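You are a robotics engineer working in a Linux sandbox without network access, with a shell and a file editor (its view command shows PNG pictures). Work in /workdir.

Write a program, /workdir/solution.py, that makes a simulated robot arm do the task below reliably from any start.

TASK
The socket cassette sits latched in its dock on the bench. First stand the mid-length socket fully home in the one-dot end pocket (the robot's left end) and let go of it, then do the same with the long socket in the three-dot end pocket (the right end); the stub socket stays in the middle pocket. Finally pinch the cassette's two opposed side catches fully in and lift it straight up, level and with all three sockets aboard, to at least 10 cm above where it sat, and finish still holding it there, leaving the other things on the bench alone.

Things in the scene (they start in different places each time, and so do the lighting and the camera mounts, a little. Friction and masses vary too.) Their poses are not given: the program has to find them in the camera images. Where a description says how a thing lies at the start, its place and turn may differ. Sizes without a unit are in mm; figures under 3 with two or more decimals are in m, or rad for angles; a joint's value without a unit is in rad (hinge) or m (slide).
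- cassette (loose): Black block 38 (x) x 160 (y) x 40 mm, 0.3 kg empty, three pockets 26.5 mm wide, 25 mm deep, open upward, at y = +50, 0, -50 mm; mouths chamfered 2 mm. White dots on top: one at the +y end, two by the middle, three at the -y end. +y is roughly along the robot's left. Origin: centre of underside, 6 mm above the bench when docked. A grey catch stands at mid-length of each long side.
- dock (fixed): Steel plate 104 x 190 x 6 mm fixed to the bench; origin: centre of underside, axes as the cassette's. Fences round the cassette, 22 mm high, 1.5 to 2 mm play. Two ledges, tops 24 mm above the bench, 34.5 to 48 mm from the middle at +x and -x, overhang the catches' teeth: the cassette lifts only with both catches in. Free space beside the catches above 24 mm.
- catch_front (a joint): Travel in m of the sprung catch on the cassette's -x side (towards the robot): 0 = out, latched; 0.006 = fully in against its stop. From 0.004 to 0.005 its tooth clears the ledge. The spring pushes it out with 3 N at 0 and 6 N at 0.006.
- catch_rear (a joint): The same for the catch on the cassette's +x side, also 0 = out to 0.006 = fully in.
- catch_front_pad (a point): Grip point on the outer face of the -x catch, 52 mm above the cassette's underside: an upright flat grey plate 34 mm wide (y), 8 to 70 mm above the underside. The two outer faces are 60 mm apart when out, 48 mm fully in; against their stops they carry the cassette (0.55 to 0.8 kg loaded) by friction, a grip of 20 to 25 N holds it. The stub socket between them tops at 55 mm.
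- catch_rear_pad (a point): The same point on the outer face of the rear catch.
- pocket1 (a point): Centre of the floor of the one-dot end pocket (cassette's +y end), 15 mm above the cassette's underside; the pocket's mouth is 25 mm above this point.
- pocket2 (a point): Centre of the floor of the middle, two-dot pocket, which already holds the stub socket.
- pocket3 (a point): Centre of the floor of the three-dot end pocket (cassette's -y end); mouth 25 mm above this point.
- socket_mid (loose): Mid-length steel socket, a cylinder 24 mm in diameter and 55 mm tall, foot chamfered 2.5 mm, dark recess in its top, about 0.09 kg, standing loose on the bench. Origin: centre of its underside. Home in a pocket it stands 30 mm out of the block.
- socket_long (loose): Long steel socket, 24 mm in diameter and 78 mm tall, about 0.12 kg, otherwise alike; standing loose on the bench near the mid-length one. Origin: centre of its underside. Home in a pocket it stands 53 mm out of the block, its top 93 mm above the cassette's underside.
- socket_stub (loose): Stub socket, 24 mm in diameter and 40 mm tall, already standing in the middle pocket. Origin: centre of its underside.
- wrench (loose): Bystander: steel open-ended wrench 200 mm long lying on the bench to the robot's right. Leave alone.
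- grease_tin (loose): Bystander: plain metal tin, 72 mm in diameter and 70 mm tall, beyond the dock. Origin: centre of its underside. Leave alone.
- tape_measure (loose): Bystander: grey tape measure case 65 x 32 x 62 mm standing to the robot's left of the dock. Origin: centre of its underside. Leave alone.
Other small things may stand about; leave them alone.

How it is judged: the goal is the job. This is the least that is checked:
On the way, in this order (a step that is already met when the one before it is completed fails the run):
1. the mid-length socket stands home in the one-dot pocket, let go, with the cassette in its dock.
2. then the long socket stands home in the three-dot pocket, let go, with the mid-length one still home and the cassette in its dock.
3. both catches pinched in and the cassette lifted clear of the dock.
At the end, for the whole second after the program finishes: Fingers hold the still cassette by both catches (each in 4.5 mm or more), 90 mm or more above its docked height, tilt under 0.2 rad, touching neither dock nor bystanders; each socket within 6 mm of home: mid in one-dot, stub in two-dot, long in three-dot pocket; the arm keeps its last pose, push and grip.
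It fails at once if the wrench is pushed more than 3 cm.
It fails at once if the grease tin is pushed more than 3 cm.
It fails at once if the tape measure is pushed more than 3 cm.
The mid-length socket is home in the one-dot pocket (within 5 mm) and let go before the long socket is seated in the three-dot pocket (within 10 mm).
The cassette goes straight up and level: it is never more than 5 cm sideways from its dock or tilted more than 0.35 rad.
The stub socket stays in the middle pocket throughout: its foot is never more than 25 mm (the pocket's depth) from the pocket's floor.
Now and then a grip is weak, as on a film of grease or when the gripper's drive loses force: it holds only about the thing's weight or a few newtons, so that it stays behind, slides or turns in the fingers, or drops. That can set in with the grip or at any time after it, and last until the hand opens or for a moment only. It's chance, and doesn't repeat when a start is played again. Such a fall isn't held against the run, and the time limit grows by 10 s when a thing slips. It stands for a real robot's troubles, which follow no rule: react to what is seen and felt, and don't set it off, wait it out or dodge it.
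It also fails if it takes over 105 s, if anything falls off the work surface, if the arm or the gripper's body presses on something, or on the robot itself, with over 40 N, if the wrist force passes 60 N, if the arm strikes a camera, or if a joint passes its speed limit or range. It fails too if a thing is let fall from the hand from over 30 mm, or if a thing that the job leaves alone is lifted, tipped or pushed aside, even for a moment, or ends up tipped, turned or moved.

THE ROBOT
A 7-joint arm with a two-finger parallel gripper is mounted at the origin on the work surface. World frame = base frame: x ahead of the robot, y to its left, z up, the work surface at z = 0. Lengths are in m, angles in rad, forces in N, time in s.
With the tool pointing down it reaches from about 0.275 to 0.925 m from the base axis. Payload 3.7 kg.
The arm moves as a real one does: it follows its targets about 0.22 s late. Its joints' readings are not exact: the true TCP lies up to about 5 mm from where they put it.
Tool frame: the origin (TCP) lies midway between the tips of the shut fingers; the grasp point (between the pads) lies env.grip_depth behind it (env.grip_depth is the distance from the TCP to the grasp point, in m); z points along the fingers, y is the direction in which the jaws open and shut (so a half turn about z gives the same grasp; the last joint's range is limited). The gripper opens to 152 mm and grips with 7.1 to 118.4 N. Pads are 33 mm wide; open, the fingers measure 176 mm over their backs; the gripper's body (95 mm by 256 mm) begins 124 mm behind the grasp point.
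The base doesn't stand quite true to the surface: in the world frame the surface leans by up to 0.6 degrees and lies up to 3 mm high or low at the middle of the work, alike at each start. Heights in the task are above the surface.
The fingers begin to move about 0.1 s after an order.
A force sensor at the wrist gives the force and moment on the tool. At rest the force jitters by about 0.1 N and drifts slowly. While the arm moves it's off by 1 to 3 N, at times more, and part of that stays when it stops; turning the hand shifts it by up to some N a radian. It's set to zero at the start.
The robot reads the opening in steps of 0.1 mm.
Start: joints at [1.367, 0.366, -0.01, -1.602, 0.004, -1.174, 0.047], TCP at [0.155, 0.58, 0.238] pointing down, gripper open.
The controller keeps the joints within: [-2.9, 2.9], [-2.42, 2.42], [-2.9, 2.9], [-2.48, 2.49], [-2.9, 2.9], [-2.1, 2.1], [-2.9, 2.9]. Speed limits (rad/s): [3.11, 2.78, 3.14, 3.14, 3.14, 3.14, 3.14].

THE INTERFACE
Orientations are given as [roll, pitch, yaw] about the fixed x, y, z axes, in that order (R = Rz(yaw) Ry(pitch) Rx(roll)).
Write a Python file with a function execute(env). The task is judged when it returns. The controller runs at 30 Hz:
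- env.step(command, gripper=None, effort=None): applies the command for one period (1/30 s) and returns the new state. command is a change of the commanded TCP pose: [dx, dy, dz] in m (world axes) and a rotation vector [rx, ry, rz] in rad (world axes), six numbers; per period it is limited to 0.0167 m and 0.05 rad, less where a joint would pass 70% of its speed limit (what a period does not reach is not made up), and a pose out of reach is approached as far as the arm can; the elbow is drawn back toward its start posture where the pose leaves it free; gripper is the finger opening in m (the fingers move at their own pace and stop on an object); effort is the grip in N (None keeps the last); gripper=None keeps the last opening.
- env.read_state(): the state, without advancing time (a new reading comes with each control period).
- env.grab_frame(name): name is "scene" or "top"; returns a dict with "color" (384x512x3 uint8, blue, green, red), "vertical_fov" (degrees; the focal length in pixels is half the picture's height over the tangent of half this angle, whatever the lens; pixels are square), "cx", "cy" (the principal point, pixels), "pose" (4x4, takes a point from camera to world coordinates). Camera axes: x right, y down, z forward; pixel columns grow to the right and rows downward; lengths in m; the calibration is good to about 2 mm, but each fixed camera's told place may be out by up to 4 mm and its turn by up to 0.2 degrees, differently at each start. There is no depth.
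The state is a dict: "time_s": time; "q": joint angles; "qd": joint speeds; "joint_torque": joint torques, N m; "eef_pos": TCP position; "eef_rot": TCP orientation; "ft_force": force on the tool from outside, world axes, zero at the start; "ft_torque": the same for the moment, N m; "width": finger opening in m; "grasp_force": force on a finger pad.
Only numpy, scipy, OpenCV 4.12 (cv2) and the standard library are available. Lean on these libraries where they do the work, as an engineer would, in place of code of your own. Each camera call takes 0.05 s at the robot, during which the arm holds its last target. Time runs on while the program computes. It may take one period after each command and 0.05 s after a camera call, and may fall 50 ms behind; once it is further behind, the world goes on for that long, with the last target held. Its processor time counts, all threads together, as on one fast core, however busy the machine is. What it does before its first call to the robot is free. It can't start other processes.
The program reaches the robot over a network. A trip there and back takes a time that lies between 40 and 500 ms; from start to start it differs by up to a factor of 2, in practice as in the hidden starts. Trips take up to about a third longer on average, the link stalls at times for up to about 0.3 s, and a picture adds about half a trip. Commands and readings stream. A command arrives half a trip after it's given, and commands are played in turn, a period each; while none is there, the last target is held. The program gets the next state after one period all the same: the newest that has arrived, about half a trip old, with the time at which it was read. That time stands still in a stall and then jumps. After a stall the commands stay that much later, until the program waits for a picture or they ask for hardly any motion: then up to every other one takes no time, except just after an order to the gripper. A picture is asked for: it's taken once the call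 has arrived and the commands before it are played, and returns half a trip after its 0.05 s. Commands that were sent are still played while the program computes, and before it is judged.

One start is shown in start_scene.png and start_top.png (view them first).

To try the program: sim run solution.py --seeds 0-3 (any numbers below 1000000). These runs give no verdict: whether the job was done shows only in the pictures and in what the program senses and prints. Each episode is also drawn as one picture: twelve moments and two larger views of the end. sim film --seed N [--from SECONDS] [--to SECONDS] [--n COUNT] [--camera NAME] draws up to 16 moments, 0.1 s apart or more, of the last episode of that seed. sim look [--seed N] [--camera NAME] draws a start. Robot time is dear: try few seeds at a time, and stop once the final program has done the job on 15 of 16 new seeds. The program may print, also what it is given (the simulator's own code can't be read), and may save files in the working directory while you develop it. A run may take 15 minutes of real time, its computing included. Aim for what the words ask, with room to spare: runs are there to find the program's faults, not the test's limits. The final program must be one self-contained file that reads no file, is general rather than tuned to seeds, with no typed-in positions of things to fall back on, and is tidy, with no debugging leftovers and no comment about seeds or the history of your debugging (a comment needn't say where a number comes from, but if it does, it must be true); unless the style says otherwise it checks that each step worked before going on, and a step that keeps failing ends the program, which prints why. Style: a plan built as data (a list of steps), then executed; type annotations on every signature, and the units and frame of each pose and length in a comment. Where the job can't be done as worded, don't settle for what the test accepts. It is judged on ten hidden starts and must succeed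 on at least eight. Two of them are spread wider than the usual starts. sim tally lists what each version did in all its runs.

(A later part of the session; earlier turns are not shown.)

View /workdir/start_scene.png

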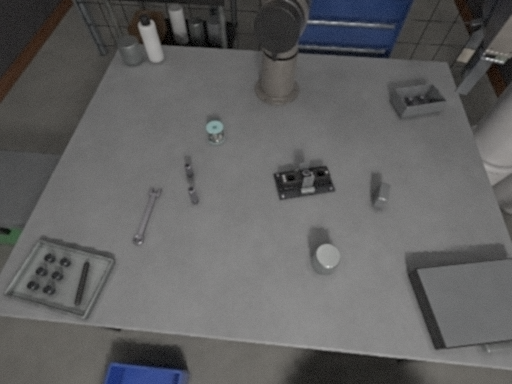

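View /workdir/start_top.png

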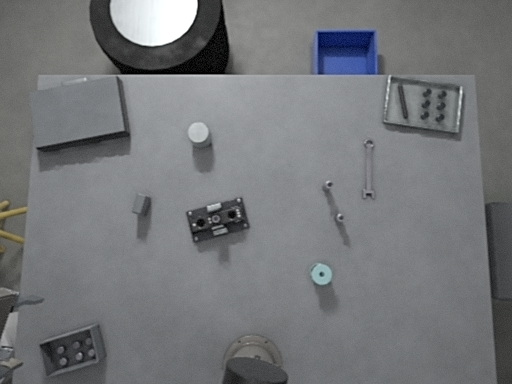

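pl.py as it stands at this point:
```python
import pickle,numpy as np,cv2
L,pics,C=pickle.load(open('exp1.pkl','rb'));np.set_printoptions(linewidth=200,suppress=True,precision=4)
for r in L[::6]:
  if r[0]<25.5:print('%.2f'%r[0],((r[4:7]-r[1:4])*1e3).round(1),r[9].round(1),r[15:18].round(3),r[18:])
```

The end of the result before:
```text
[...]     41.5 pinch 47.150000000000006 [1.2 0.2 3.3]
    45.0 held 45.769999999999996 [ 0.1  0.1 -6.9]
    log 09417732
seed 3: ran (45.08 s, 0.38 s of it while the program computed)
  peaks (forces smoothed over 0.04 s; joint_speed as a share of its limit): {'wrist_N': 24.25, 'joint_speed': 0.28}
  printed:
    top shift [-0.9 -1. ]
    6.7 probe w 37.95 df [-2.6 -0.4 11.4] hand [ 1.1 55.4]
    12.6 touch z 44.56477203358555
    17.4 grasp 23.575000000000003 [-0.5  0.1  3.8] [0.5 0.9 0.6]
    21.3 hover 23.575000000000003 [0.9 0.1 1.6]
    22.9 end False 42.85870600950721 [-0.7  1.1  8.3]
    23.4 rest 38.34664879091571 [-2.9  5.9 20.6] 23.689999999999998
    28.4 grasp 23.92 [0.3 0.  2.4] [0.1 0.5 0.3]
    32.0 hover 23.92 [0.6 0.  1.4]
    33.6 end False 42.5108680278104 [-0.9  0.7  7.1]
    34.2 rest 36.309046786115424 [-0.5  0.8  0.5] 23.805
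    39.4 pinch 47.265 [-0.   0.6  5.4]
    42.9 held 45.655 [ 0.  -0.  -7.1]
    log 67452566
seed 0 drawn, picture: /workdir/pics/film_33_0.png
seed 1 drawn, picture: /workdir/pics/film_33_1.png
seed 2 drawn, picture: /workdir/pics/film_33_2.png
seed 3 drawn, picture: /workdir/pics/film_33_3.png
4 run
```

```bash
cd /workdir; cat > pl.py <<'E'
import pickle,numpy as np,sys
D=pickle.load(open(f'logs/{sys.argv[1]}.pkl','rb'));L=D['log'];np.set_printoptions(linewidth=200,suppress=True,precision=2)
t0,t1,k=map(float,sys.argv[2:5]);p0=L[0,4:7]-L[0,1:4]
for r in L[::int(k)]:
  if t0<r[0]<t1:print('%.2f'%r[0],((r[1:4]+p0)*1e3).round(1),(r[4:7]*1e3).round(1),r[7:10].round(1),r[10:13].round(2),round(r[13]*1e3,1),round(r[14],1))
E
python3 pl.py 67452566 21.3 24.5 3; echo; python3 pl.py 67452566 32 35 3; echo;  python3 pl.py 09417732 33.6 37 3; echo; python3 pl.py 80400028 20.7 25 4;echo; python3 pl.py 80400028 41.5 47 4
```

View /workdir/pics/film_33_3.png

```text
21.38 [569.8 188.1  89.4] [570.5 188.4  91.4] [-0.2 -0.2 -0.9] [-0.01 -0.01  0.01] 23.6 10.0
21.47 [569.8 188.1  88.2] [570.3 188.4  91.2] [-0.1  0.4 -1. ] [-0.01 -0.02  0.  ] 23.6 10.0
21.58 [569.8 188.1  87. ] [570.  188.4  90.9] [ 0.1  0.1 -0.7] [-0.02 -0.01  0.  ] 23.6 10.0
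21.68 [569.8 188.1  85.8] [569.9 188.4  90.7] [-0.3  0.  -0.8] [-0.02 -0.01 -0.01] 23.6 10.0
21.78 [569.8 188.1  84.6] [570.1 188.5  90.2] [-0.   0.1 -1. ] [-0.03 -0.01  0.01] 23.6 10.0
21.88 [569.8 188.1  83.4] [570.4 188.6  89.6] [ 0.3  0.1 -0.9] [-0.02 -0.02  0.  ] 23.6 10.0
21.98 [569.8 188.1  82.2] [570.4 188.7  88.4] [ 0.  -0.1 -1.2] [-0.01 -0.02  0.  ] 23.6 10.0
22.07 [569.8 188.1  81. ] [569.8 188.4  87.1] [ 0.1  0.4 -1.4] [-0.02  0.   -0.01] 23.6 10.0
22.18 [569.8 188.1  79.9] [569.8 188.4  85.8] [-0.  -0.1 -0.9] [-0.03 -0.02 -0.  ] 23.6 10.0
22.28 [569.8 188.1  78.7] [569.9 188.5  84.6] [-0.2  0.4 -0.7] [-0.01 -0.02 -0.01] 23.6 10.0
22.38 [569.8 188.1  77.5] [569.9 188.5  83.4] [-0.5  0.4 -1. ] [-0.   -0.02 -0.01] 23.6 10.0
22.47 [569.8 188.1  76.3] [569.9 188.5  82.4] [-0.3  0.1 -0.5] [-0.01 -0.01 -0.  ] 23.6 10.0
22.56 [569.8 188.1  75.1] [570.  188.5  81.4] [ 0.  -0.  -0.9] [-0.01 -0.01 -0.01] 23.6 10.0
22.68 [569.8 188.1  73.9] [570.  188.5  79.9] [-0.2 -0.2  0.2] [ 0.02 -0.    0.01] 23.6 10.0
22.77 [569.8 188.1  72.7] [570.1 188.8  79.2] [-1.8  1.9 12. ] [ 0.38  0.61 -0.03] 23.6 10.0
22.88 [569.8 188.1  71.9] [570.5 189.3  78.7] [-2.1  2.9 15.8] [ 0.68  0.73 -0.02] 23.6 10.0
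22.98 [569.8 188.1  71.9] [570.9 190.1  78. ] [-3.2  4.6 19. ] [ 1.15  1.07 -0.04] 23.7 10.1
23.08 [569.8 188.1  71.9] [571.1 190.7  77. ] [-3.6  5.6 19.6] [ 1.39  1.2  -0.02] 23.7 10.1
23.18 [569.8 188.1  71.9] [570.7 190.8  75.7] [-3.9  5.2 19.2] [ 1.45  1.08 -0.03] 23.7 10.0
23.27 [569.8 188.1  71.9] [570.7 190.9  74.9] [-3.5  5.8 19. ] [ 1.51  1.07 -0.02] 23.7 10.0
23.38 [569.8 188.1  71.9] [570.7 191.   74.4] [-3.5  5.8 19.6] [ 1.57  1.14 -0.03] 23.7 10.0
23.48 [569.8 188.1  71.9] [570.6 191.   74.3] [-3.5  6.2 20.4] [ 1.59  1.08 -0.03] 23.7 10.0
23.58 [569.8 188.1  71.9] [570.6 191.   74.3] [-3.   5.9 20.6] [ 1.64  0.94 -0.02] 23.7 10.0
23.66 [569.8 188.1  71.9] [570.5 191.   74.3] [-2.6  6.2 20.8] [ 1.65  0.84 -0.02] 23.7 10.0
23.78 [569.8 188.1  71.9] [570.6 190.6  73.9] [ 0.6 -0.2 -1.3] [-0.05 -0.09  0.01] 26.2 0.0
23.88 [569.8 188.1  71.9] [569.8 189.3  72.8] [-0.2  0.7 -0.3] [-0.01  0.02  0.  ] 41.9 0.0
23.96 [569.8 188.1  72.4] [569.7 188.9  72.4] [ 0.   0.1 -0.1] [-0.   -0.02 -0.  ] 45.2 0.0
24.08 [569.8 188.1  76.7] [569.7 188.6  72.3] [ 0.3  0.5 -0. ] [-0.02 -0.02 -0.  ] 45.9 0.0
24.18 [569.8 188.1  85.4] [569.7 188.4  72.4] [-0.1  0.2 -0.3] [-0.01 -0.01  0.  ] 46.0 0.0
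24.26 [569.8 188.1  98.4] [569.8 188.2  72.4] [-0.   0.2 -0.1] [-0.02 -0.02  0.01] 46.0 0.0
24.38 [569.8 188.1 111.5] [569.8 188.   72.4] [ 0.1  0.1 -0.2] [-0.01 -0.01 -0.  ] 46.0 0.0
24.48 [569.8 188.1 120.2] [568.6 187.3  72.4] [0.2 0.5 0.2] [ 0.03 -0.12  0.  ] 46.0 0.0

32.08 [577.   88.3 112.7] [577.5  88.5 114.3] [ 0.1  0.3 -1.1] [-0.01 -0.03  0.  ] 23.9 9.9
32.18 [577.   88.3 111.6] [577.3  88.6 114. ] [-0.1  0.3 -1.3] [-0.01 -0.02  0.  ] 23.9 9.9
32.27 [577.   88.3 110.4] [577.1  88.6 113.8] [-0.   0.  -1.1] [-0.   -0.02 -0.  ] 23.9 9.9
32.38 [577.   88.3 109.2] [576.9  88.6 113.6] [-0.4 -0.1 -1. ] [-0.01 -0.02 -0.  ] 23.9 9.9
32.47 [577.   88.3 108. ] [576.7  88.6 113.4] [-0.2  0.2 -0.9] [-0.02 -0.03  0.01] 23.9 9.9
32.58 [577.   88.3 106.8] [577.4  88.8 112.7] [ 0.2 -0.2 -1.5] [-0.04 -0.03  0.  ] 23.9 9.9
32.68 [577.   88.3 105.6] [577.8  88.9 111.8] [ 0.5  0.1 -0.6] [-0.02 -0.02 -0.01] 23.9 9.9
32.77 [577.   88.3 104.4] [577.9  88.9 110.8] [ 0.3  0.3 -0.8] [-0.02 -0.04 -0.01] 23.9 9.9
32.88 [577.   88.3 103.3] [577.1  88.8 109.2] [-0.3 -0.1 -1.4] [-0.02 -0.    0.01] 23.9 9.9
32.98 [577.   88.3 102.1] [577.1  88.8 108.1] [-0.1 -0.4 -1.2] [-0.02 -0.03  0.  ] 23.9 9.9
33.07 [577.   88.3 100.9] [577.2  88.8 107. ] [ 0.1  0.2 -1. ] [-0.02 -0.03  0.01] 23.9 9.9
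33.17 [577.   88.3  99.7] [577.2  88.8 105.7] [-0.1  0.1 -1.1] [-0.02 -0.03 -0.01] 23.9 9.9
33.28 [577.   88.3  98.5] [577.2  88.8 104.5] [ 0.1 -0.  -0.9] [-0.02 -0.02 -0.01] 23.9 9.9
33.38 [577.   88.3  97.3] [577.2  88.8 103.3] [-0.1 -0.1 -1.1] [-0.03 -0.02 -0.  ] 23.9 9.9
33.48 [577.   88.3  96.1] [577.2  88.8 102.3] [-0.5  0.7  4.5] [ 0.17  0.16 -0.01] 23.9 9.9
33.58 [577.   88.3  94.9] [577.6  89.  101.6] [-1.6  1.6 12.1] [ 0.43  0.46 -0.01] 23.9 10.0
33.68 [577.   88.3  94.5] [577.6  89.1 100.3] [-0.4  1.4  0.1] [0.23 0.2  0.  ] 23.8 9.9
33.77 [577.   88.3  94.5] [576.9  89.   98.5] [-0.3  0.8 -1. ] [0.2  0.14 0.01] 23.8 9.9
33.88 [577.   88.3  94.5] [577.   88.9  97.1] [-0.6  1.  -1.2] [ 0.21  0.15 -0.01] 23.8 9.9
33.98 [577.   88.3  94.5] [577.   88.8  96.1] [-0.4  1.  -0.9] [ 0.23  0.16 -0.  ] 23.8 9.9
34.08 [577.   88.3  94.5] [577.   88.8  95.5] [-0.4  0.6 -1. ] [ 0.23  0.18 -0.  ] 23.8 9.9
34.16 [577.   88.3  94.5] [577.1  88.8  95.3] [-0.5  0.7 -1. ] [ 0.24  0.2  -0.01] 23.8 9.9
34.28 [577.   88.3  94.5] [577.1  88.8  95.3] [-0.7  0.9 -0.8] [0.24 0.21 0.01] 23.8 9.9
34.38 [577.   88.3  94.5] [577.1  88.8  95.2] [-0.7  1.  -0.9] [0.25 0.18 0.01] 23.8 9.9
34.48 [577.   88.3  94.5] [577.   88.8  95.2] [-0.4  1.  -0.9] [ 0.25  0.15 -0.  ] 23.8 9.9
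34.58 [577.   88.3  94.5] [577.1  88.6  95.1] [-0.1  0.   0.1] [-0.01 -0.03  0.  ] 31.4 0.0
34.68 [577.   88.3  94.5] [577.1  88.3  95.1] [-0.2  0.1  0.1] [-0.02 -0.02 -0.  ] 43.9 0.0
34.78 [577.   88.3  95.8] [577.   88.3  95.1] [-0.   0.2 -0.3] [-0.01 -0.03 -0.01] 45.8 0.0
34.88 [577.   88.3 101. ] [577.   88.4  95. ] [0.2 0.1 0.1] [-0.03 -0.03  0.  ] 46.0 0.0
34.98 [577.   88.3 109.8] [576.8  88.8  94.9] [0.  0.4 0.3] [-0.02 -0.03  0.01] 46.0 0.0

33.61 [549.5 -67.4 112.9] [550.2 -67.2 114.5] [-0.1 -0.1 -1.1] [-0.02 -0.03  0.01] 24.3 9.8
33.71 [549.5 -67.4 112. ] [550.1 -67.1 114.3] [-0.1 -0.3 -1.1] [-0.01 -0.03 -0.01] 24.3 9.8
33.80 [549.5 -67.4 110.8] [549.9 -67.  114.1] [ 0.  -0.1 -1. ] [-0.02 -0.02 -0.  ] 24.3 9.8
33.90 [549.5 -67.4 109.6] [549.7 -67.  113.8] [-0.2 -0.2 -1.2] [-0.03 -0.01  0.  ] 24.3 9.8
33.99 [549.5 -67.4 108.4] [549.5 -67.  113.7] [ 0.  -0.3 -1.5] [-0.03 -0.03  0.01] 24.3 9.8
34.10 [549.5 -67.4 107.2] [549.3 -66.9 113.5] [ 0.1  0.  -1.1] [-0.02 -0.02 -0.01] 24.3 9.8
34.20 [549.5 -67.4 106. ] [549.1 -66.9 113.4] [ 0.2 -0.1 -1.2] [-0.01 -0.04 -0.02] 24.3 9.8
34.30 [549.5 -67.4 104.8] [549.3 -66.9 113. ] [ 0.4 -0.1 -0.9] [-0.04 -0.04  0.  ] 24.3 9.8
34.40 [549.5 -67.4 103.7] [549.9 -67.  112.3] [-0.2  0.2 -1.1] [-0.03 -0.02 -0.  ] 24.3 9.8
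34.47 [549.5 -67.4 102.5] [550.2 -67.  111.7] [ 0.1  0.  -1.2] [-0.02 -0.01 -0.  ] 24.3 9.8
34.61 [549.5 -67.4 101.3] [550.8 -67.  110.3] [-0.1 -0.  -1.4] [-0.02 -0.05  0.  ] 24.3 9.8
34.71 [549.5 -67.4 100.1] [549.9 -66.9 108.8] [-0.4 -0.3 -1.6] [-0.01 -0.01 -0.  ] 24.3 9.8
34.80 [549.5 -67.4  98.9] [549.7 -66.9 107.6] [ 0.3 -0.3 -1.1] [-0.03 -0.03 -0.01] 24.3 9.8
34.91 [549.5 -67.4  97.7] [549.8 -66.9 106.3] [-0.2 -0.2 -1.5] [-0.02 -0.02 -0.  ] 24.3 9.8
35.01 [549.5 -67.4  96.5] [549.8 -66.9 105.2] [-0.4  0.1 -1.6] [-0.04 -0.02 -0.  ] 24.3 9.8
35.08 [549.5 -67.4  95.3] [549.8 -66.9 104.3] [-0.3 -0.2 -1.5] [-0.01 -0.03 -0.01] 24.3 9.8
35.18 [549.5 -67.4  94.1] [549.7 -66.9 103.1] [-0.1  0.1 -1.9] [-0.01 -0.02 -0.  ] 24.3 9.8
35.30 [549.5 -67.4  92.9] [549.9 -66.8 102. ] [-1.4  1.9  9.7] [ 0.46  0.32 -0.01] 24.3 9.9
35.41 [549.5 -67.4  92.1] [550.9 -66.8 101.5] [-0.6  2.7 16.3] [ 0.55 -0.01 -0.01] 24.0 10.1
35.51 [549.5 -67.4  92.1] [552.1 -66.8 100.9] [ 0.   2.6 20.1] [ 0.61 -0.25 -0.  ] 23.8 10.2
35.60 [549.5 -67.4  92.1] [552.8 -66.8 100.2] [ 0.5  2.3 19.5] [ 0.62 -0.27 -0.  ] 23.7 10.0
35.70 [549.5 -67.4  92.1] [552.9 -66.8  99. ] [ 0.3  2.6 19.1] [ 0.68 -0.3  -0.01] 23.7 10.0
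35.80 [549.5 -67.4  92.1] [552.5 -66.7  97.7] [ 0.9  2.8 19.2] [ 0.68 -0.32  0.  ] 23.8 10.0
35.91 [549.5 -67.4  92.1] [552.6 -66.6  96.4] [ 0.8  3.3 19.1] [ 0.72 -0.34  0.01] 23.8 10.0
36.00 [549.5 -67.4  92.1] [552.5 -66.6  95.5] [ 1.1  3.1 19.4] [ 0.76 -0.35  0.  ] 23.8 10.0
36.11 [549.5 -67.4  92.1] [552.5 -66.5  95. ] [ 0.7  3.8 19.9] [ 0.84 -0.39  0.01] 23.8 10.0
36.20 [549.5 -67.4  92.1] [552.5 -66.5  94.8] [ 1.   3.4 20.4] [ 0.87 -0.38  0.01] 23.8 10.0
36.31 [549.5 -67.4  92.1] [552.5 -66.4  94.8] [ 0.7  3.7 21.1] [ 0.91 -0.34  0.02] 23.8 10.0
36.39 [549.5 -67.4  92.1] [552.5 -66.4  94.7] [ 0.8  3.9 21.2] [ 0.93 -0.36  0.02] 23.8 10.0
36.50 [549.5 -67.4  92.1] [551.5 -66.6  94.1] [ 0.8 -0.4  0.8] [-0.04 -0.12  0.  ] 28.8 0.0
36.61 [549.5 -67.4  92.1] [550.  -67.   92.9] [ 0.  -0.2 -0.2] [-0.06 -0.01 -0.  ] 43.6 0.0
36.70 [549.5 -67.4  93.5] [549.9 -67.2  92.7] [ 0.  -0.2  0.3] [-0.02 -0.02 -0.  ] 45.7 0.0
36.80 [549.5 -67.4  99.2] [549.8 -67.5  92.7] [ 0.1 -0.  -0.1] [-0.02 -0.02 -0.01] 46.0 0.0
36.91 [549.5 -67.4 108.6] [549.7 -67.3  92.6] [ 0.2 -0.3  0. ] [-0.03 -0.03  0.  ] 46.0 0.0

20.78 [575.2 141.5  89.4] [575.8 141.8  91.3] [ 0.  -0.1 -0.8] [ 0.01 -0.02 -0.  ] 23.6 10.0
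20.92 [575.2 141.5  87.8] [575.5 141.8  91. ] [-0.1  0.2 -0.9] [-0.03 -0.03 -0.01] 23.6 10.0
21.05 [575.2 141.5  86.2] [575.2 141.8  90.7] [ 0.1  0.  -0.7] [-0.   -0.02 -0.  ] 23.6 10.0
21.18 [575.2 141.5  84.6] [575.4 141.9  90.1] [ 0.3 -0.1 -0.4] [-0.   -0.04  0.01] 23.6 10.0
21.32 [575.2 141.5  83. ] [575.9 142.1  89. ] [-0.   0.4 -1.2] [-0.02 -0.02  0.  ] 23.6 10.0
21.45 [575.2 141.5  81.4] [575.6 142.   87.2] [ 0.2 -0.1 -0.8] [-0.   -0.   -0.01] 23.6 10.0
21.58 [575.2 141.5  79.9] [575.2 141.9  85.5] [-0.1  0.3 -1.1] [-0.02 -0.02 -0.01] 23.6 10.0
21.72 [575.2 141.5  78.3] [575.3 141.9  84. ] [ 0.5  0.1 -0.7] [-0.01 -0.04 -0.  ] 23.6 10.0
21.85 [575.2 141.5  76.7] [575.4 141.9  82.4] [ 0.7  0.1 -0.3] [-0.01 -0.03  0.  ] 23.6 10.0
21.97 [575.2 141.5  75.1] [575.4 141.9  81.1] [ 0.1  0.2 -0.5] [-0.01 -0.03 -0.  ] 23.6 10.0
22.12 [575.2 141.5  73.5] [575.4 141.9  79.3] [ 0.5  0.1 -0.3] [ 0.09 -0.06 -0.  ] 23.6 10.0
22.25 [575.2 141.5  71.9] [575.7 142.4  77.8] [0.3 1.5 1.1] [ 0.45 -0.13 -0.  ] 23.6 10.0
22.38 [575.2 141.5  70.3] [575.5 142.2  76.2] [ 0.5  1.2 -0.7] [ 0.27 -0.13  0.  ] 23.6 10.0
22.52 [575.2 141.5  68.7] [575.4 142.   74.5] [ 0.5  1.6 -0.3] [ 0.3  -0.17 -0.01] 23.6 10.0
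22.65 [575.2 141.5  67.1] [575.4 141.9  72.9] [ 0.3  0.9 -0.3] [ 0.28 -0.16  0.  ] 23.6 10.0
22.77 [575.2 141.5  65.5] [575.4 141.9  71.5] [ 0.5  0.9 -0.3] [ 0.29 -0.16 -0.01] 23.6 10.0
22.91 [575.2 141.5  63.9] [575.4 141.9  69.8] [ 0.4  1.5 -0.2] [ 0.29 -0.16 -0.01] 23.6 10.0
23.05 [575.2 141.5  62.4] [575.4 141.9  68.1] [0.2 0.9 0. ] [ 0.28 -0.16 -0.01] 23.6 10.0
23.18 [575.2 141.5  60.8] [575.4 141.9  66.5] [ 0.1  1.1 -0.7] [ 0.29 -0.16 -0.  ] 23.6 10.0
23.32 [575.2 141.5  59.2] [575.4 141.9  65. ] [ 0.6  1.2 -0.6] [ 0.29 -0.17 -0.  ] 23.6 10.0
23.45 [575.2 141.5  57.6] [575.4 141.9  63.4] [ 0.4  1.1 -0.4] [ 0.3  -0.16  0.  ] 23.6 10.0
23.58 [575.2 141.5  56. ] [575.4 141.9  61.8] [ 1.1  1.3 -0.7] [ 0.29 -0.16  0.01] 23.6 10.0
23.72 [575.2 141.5  54.4] [575.4 141.9  60.2] [ 0.3  1.3 -0.2] [ 0.28 -0.16 -0.01] 23.6 10.0
23.81 [575.2 141.5  53.1] [575.4 141.9  59.1] [ 0.9  1.2 -0.6] [ 0.29 -0.18  0.01] 23.6 10.0
23.98 [575.2 141.5  53. ] [575.4 141.9  57. ] [ 0.7  0.9 -0.3] [ 0.29 -0.18  0.  ] 23.6 10.0
24.06 [575.2 141.5  53. ] [575.4 141.9  56.1] [ 0.5  1.2 -1. ] [ 0.27 -0.18 -0.01] 23.6 10.0
24.06 [575.2 141.5  53. ] [575.4 141.9  56.1] [ 0.5  1.2 -1. ] [ 0.27 -0.18 -0.01] 23.6 10.0
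24.38 [575.2 141.5  53. ] [575.5 141.9  54.7] [-1.4  1.8 12.7] [ 0.56  0.45 -0.01] 23.6 10.0
24.52 [575.2 141.5  53. ] [575.5 141.9  54.7] [-1.5  2.  12.4] [0.6 0.5 0. ] 23.6 10.0
24.64 [575.2 141.5  53. ] [575.5 142.   54.7] [-0.8  1.2 11.2] [ 0.25  0.3  -0.02] 23.6 10.0
24.78 [575.2 141.5  53. ] [575.5 141.9  54.7] [-1.1  1.4  9.9] [0.4 0.3 0. ] 23.6 10.0
24.92 [575.2 141.5  53. ] [575.5 141.9  54.7] [-0.7  1.4  8.7] [ 0.38  0.24 -0.  ] 23.6 10.0

41.58 [553.8  96.3  46. ] [553.8  97.3  42.9] [0.5 0.  0.2] [-0.01 -0.02 -0.  ] 84.0 0.0
41.72 [553.8  96.3  46. ] [553.2  97.3  42.9] [ 0.4  0.1 -0.2] [-0.01 -0.02 -0.  ] 84.0 0.0
41.85 [553.8  96.3  46. ] [552.1  97.2  43.2] [-0.4  0.1 -0.1] [-0.02 -0.04 -0.  ] 84.0 0.0
41.98 [553.8  96.3  46. ] [552.3  97.4  44.6] [ 0.5 -0.2 -0.1] [-0.01 -0.04  0.01] 84.0 0.0
42.12 [553.8  96.3  46. ] [552.4  97.5  45.5] [ 0.3  0.  -0.1] [-0.02 -0.03 -0.  ] 84.0 0.0
42.25 [553.8  96.3  46. ] [552.4  96.4  45.8] [ 0.8 -0.3  0.2] [-0.04 -0.04 -0.01] 84.0 0.0
42.38 [553.8  96.3  46. ] [552.2  96.3  45.9] [-0.   0.   0.1] [-0.01 -0.03  0.01] 84.0 0.0
42.52 [553.8  96.3  46. ] [552.5  96.5  46.1] [ 0.  -0.   0.4] [-0.01 -0.01  0.  ] 82.1 0.0
42.65 [553.8  96.3  46. ] [553.8  96.7  46.6] [ 0.6 -0.9  0.2] [-0.07 -0.08  0.01] 75.9 0.0
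42.77 [553.8  96.3  46. ] [553.9  97.   46.7] [ 0.5 -0.1 -0.1] [-0.02 -0.04  0.01] 69.6 0.0
42.91 [553.8  96.3  46. ] [554.   96.8  46.8] [ 0.3  0.3 -0.2] [-0.   -0.03 -0.01] 62.9 0.0
43.05 [553.8  96.3  46. ] [554.3  96.8  46.9] [0.4 0.7 0.5] [0.12 0.02 0.09] 56.0 4.0
43.18 [553.8  96.3  46. ] [554.3  96.8  46.9] [0.3 0.5 2.2] [0.17 0.01 0.1 ] 49.3 5.7
43.32 [553.8  96.3  46. ] [554.4  96.8  47. ] [ 0.4 -0.   8.3] [ 0.03 -0.02  0.16] 47.4 12.0
43.45 [553.8  96.3  46. ] [554.4  96.5  47. ] [1.1 2.2 6.4] [ 0.67 -0.13  0.1 ] 47.3 12.0
43.58 [553.8  96.3  46. ] [554.4  96.4  47. ] [1.1 2.1 5.7] [ 0.72 -0.17  0.07] 47.3 12.0
43.72 [553.8  96.3  47.6] [554.4  96.4  47. ] [1.5 0.1 4.5] [ 0.14 -0.39  0.03] 47.3 12.0
43.85 [553.8  96.3  50.2] [554.5  96.4  47.3] [0.1 0.  5.5] [0.04 0.17 0.02] 45.9 30.0
43.88 [553.8  96.3  52.8] [554.5  96.4  47.3] [ 0.1 -0.2  5.3] [0.09 0.17 0.02] 45.9 30.0
44.12 [553.8  96.3  55.4] [554.1  96.6  48. ] [ 4.5 -1.9 -8.1] [-0.64 -1.39  0.18] 45.7 29.9
44.25 [553.8  96.3  58. ] [554.2  96.7  49.8] [ 3.7 -1.4 -7.5] [-0.47 -0.99  0.18] 45.7 29.9
44.38 [553.8  96.3  60.6] [554.2  96.8  51.9] [ 3.2 -1.6 -7.8] [-0.5  -1.08  0.18] 45.7 29.9
44.52 [553.8  96.3  63.2] [554.   96.3  54.7] [ 3.3 -0.9 -7.2] [-0.27 -0.9   0.18] 45.7 29.9
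44.65 [553.8  96.3  65.8] [554.1  96.6  57.3] [ 3.5 -2.3 -7.3] [-0.52 -1.05  0.2 ] 45.7 29.9
44.77 [553.8  96.3  68.4] [554.2  96.9  59.8] [ 3.3 -1.6 -7.8] [-0.56 -1.16  0.17] 45.7 29.9
44.92 [553.8  96.3  70. ] [554.2  97.1  62.5] [ 3.9 -1.  -7.4] [-0.57 -1.25  0.18] 45.7 29.9
45.05 [553.8  96.3  74.2] [552.4  97.   64.8] [-0.4 -0.9 -6.4] [-0.1   0.08  0.03] 45.7 29.9
45.18 [553.8  96.3  85. ] [552.7  97.2  67.3] [ 0.4 -0.1 -6.6] [-0.02 -0.07  0.02] 45.7 29.9
45.32 [553.8  96.3  98.3] [553.4  97.5  69.6] [ 0.4  0.4 -7.2] [-0.01 -0.06 -0.  ] 45.7 29.9
45.44 [553.8  96.3 111.7] [553.3  97.6  72.3] [-0.1 -0.3 -7.9] [-0.03 -0.04  0.  ] 45.7 29.9
45.58 [553.8  96.3 125. ] [553.2  97.4  80.1] [ 0.2 -0.6 -7.8] [-0.03 -0.02 -0.01] 45.7 29.9
45.72 [553.8  96.3 138.3] [553.7  97.1  92.2] [ 0.2  0.4 -7.3] [-0.1  -0.04 -0.01] 45.7 29.9
45.85 [553.8  96.3 151.7] [554.1  97.3 105.4] [ 1.  -0.6 -6.9] [-0.01 -0.04 -0.02] 45.7 29.9
45.98 [553.8  96.3 165. ] [554.1  97.3 118.5] [ 0.4 -0.4 -7.2] [-0.01 -0.02 -0.  ] 45.7 29.9
46.12 [553.8  96.3 175.8] [554.1  97.1 131.7] [-0.3 -0.8 -6.5] [-0.03 -0.02  0.  ] 45.7 29.9
46.25 [553.8  96.3 180. ] [554.1  96.8 144.9] [ 0.5 -0.3 -6.7] [-0.02 -0.03  0.  ] 45.7 29.9
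46.38 [553.8  96.3 180. ] [554.1  96.7 158.2] [-0.1  0.8 -7. ] [-0.03 -0.03  0.  ] 45.7 29.9
46.51 [553.8  96.3 180. ] [554.3  96.5 169.6] [ 0.5  0.9 -6.8] [-0.02 -0.04  0.  ] 45.7 29.9
46.63 [553.8  96.3 180. ] [554.4  96.4 177. ] [ 0.7  0.  -5.8] [-0.02 -0.04  0.  ] 45.7 29.9
46.78 [553.8  96.3 180. ] [554.   96.2 179.8] [ 0.1  0.4 -6.7] [-0.02 -0.03 -0.  ] 45.7 29.9
```

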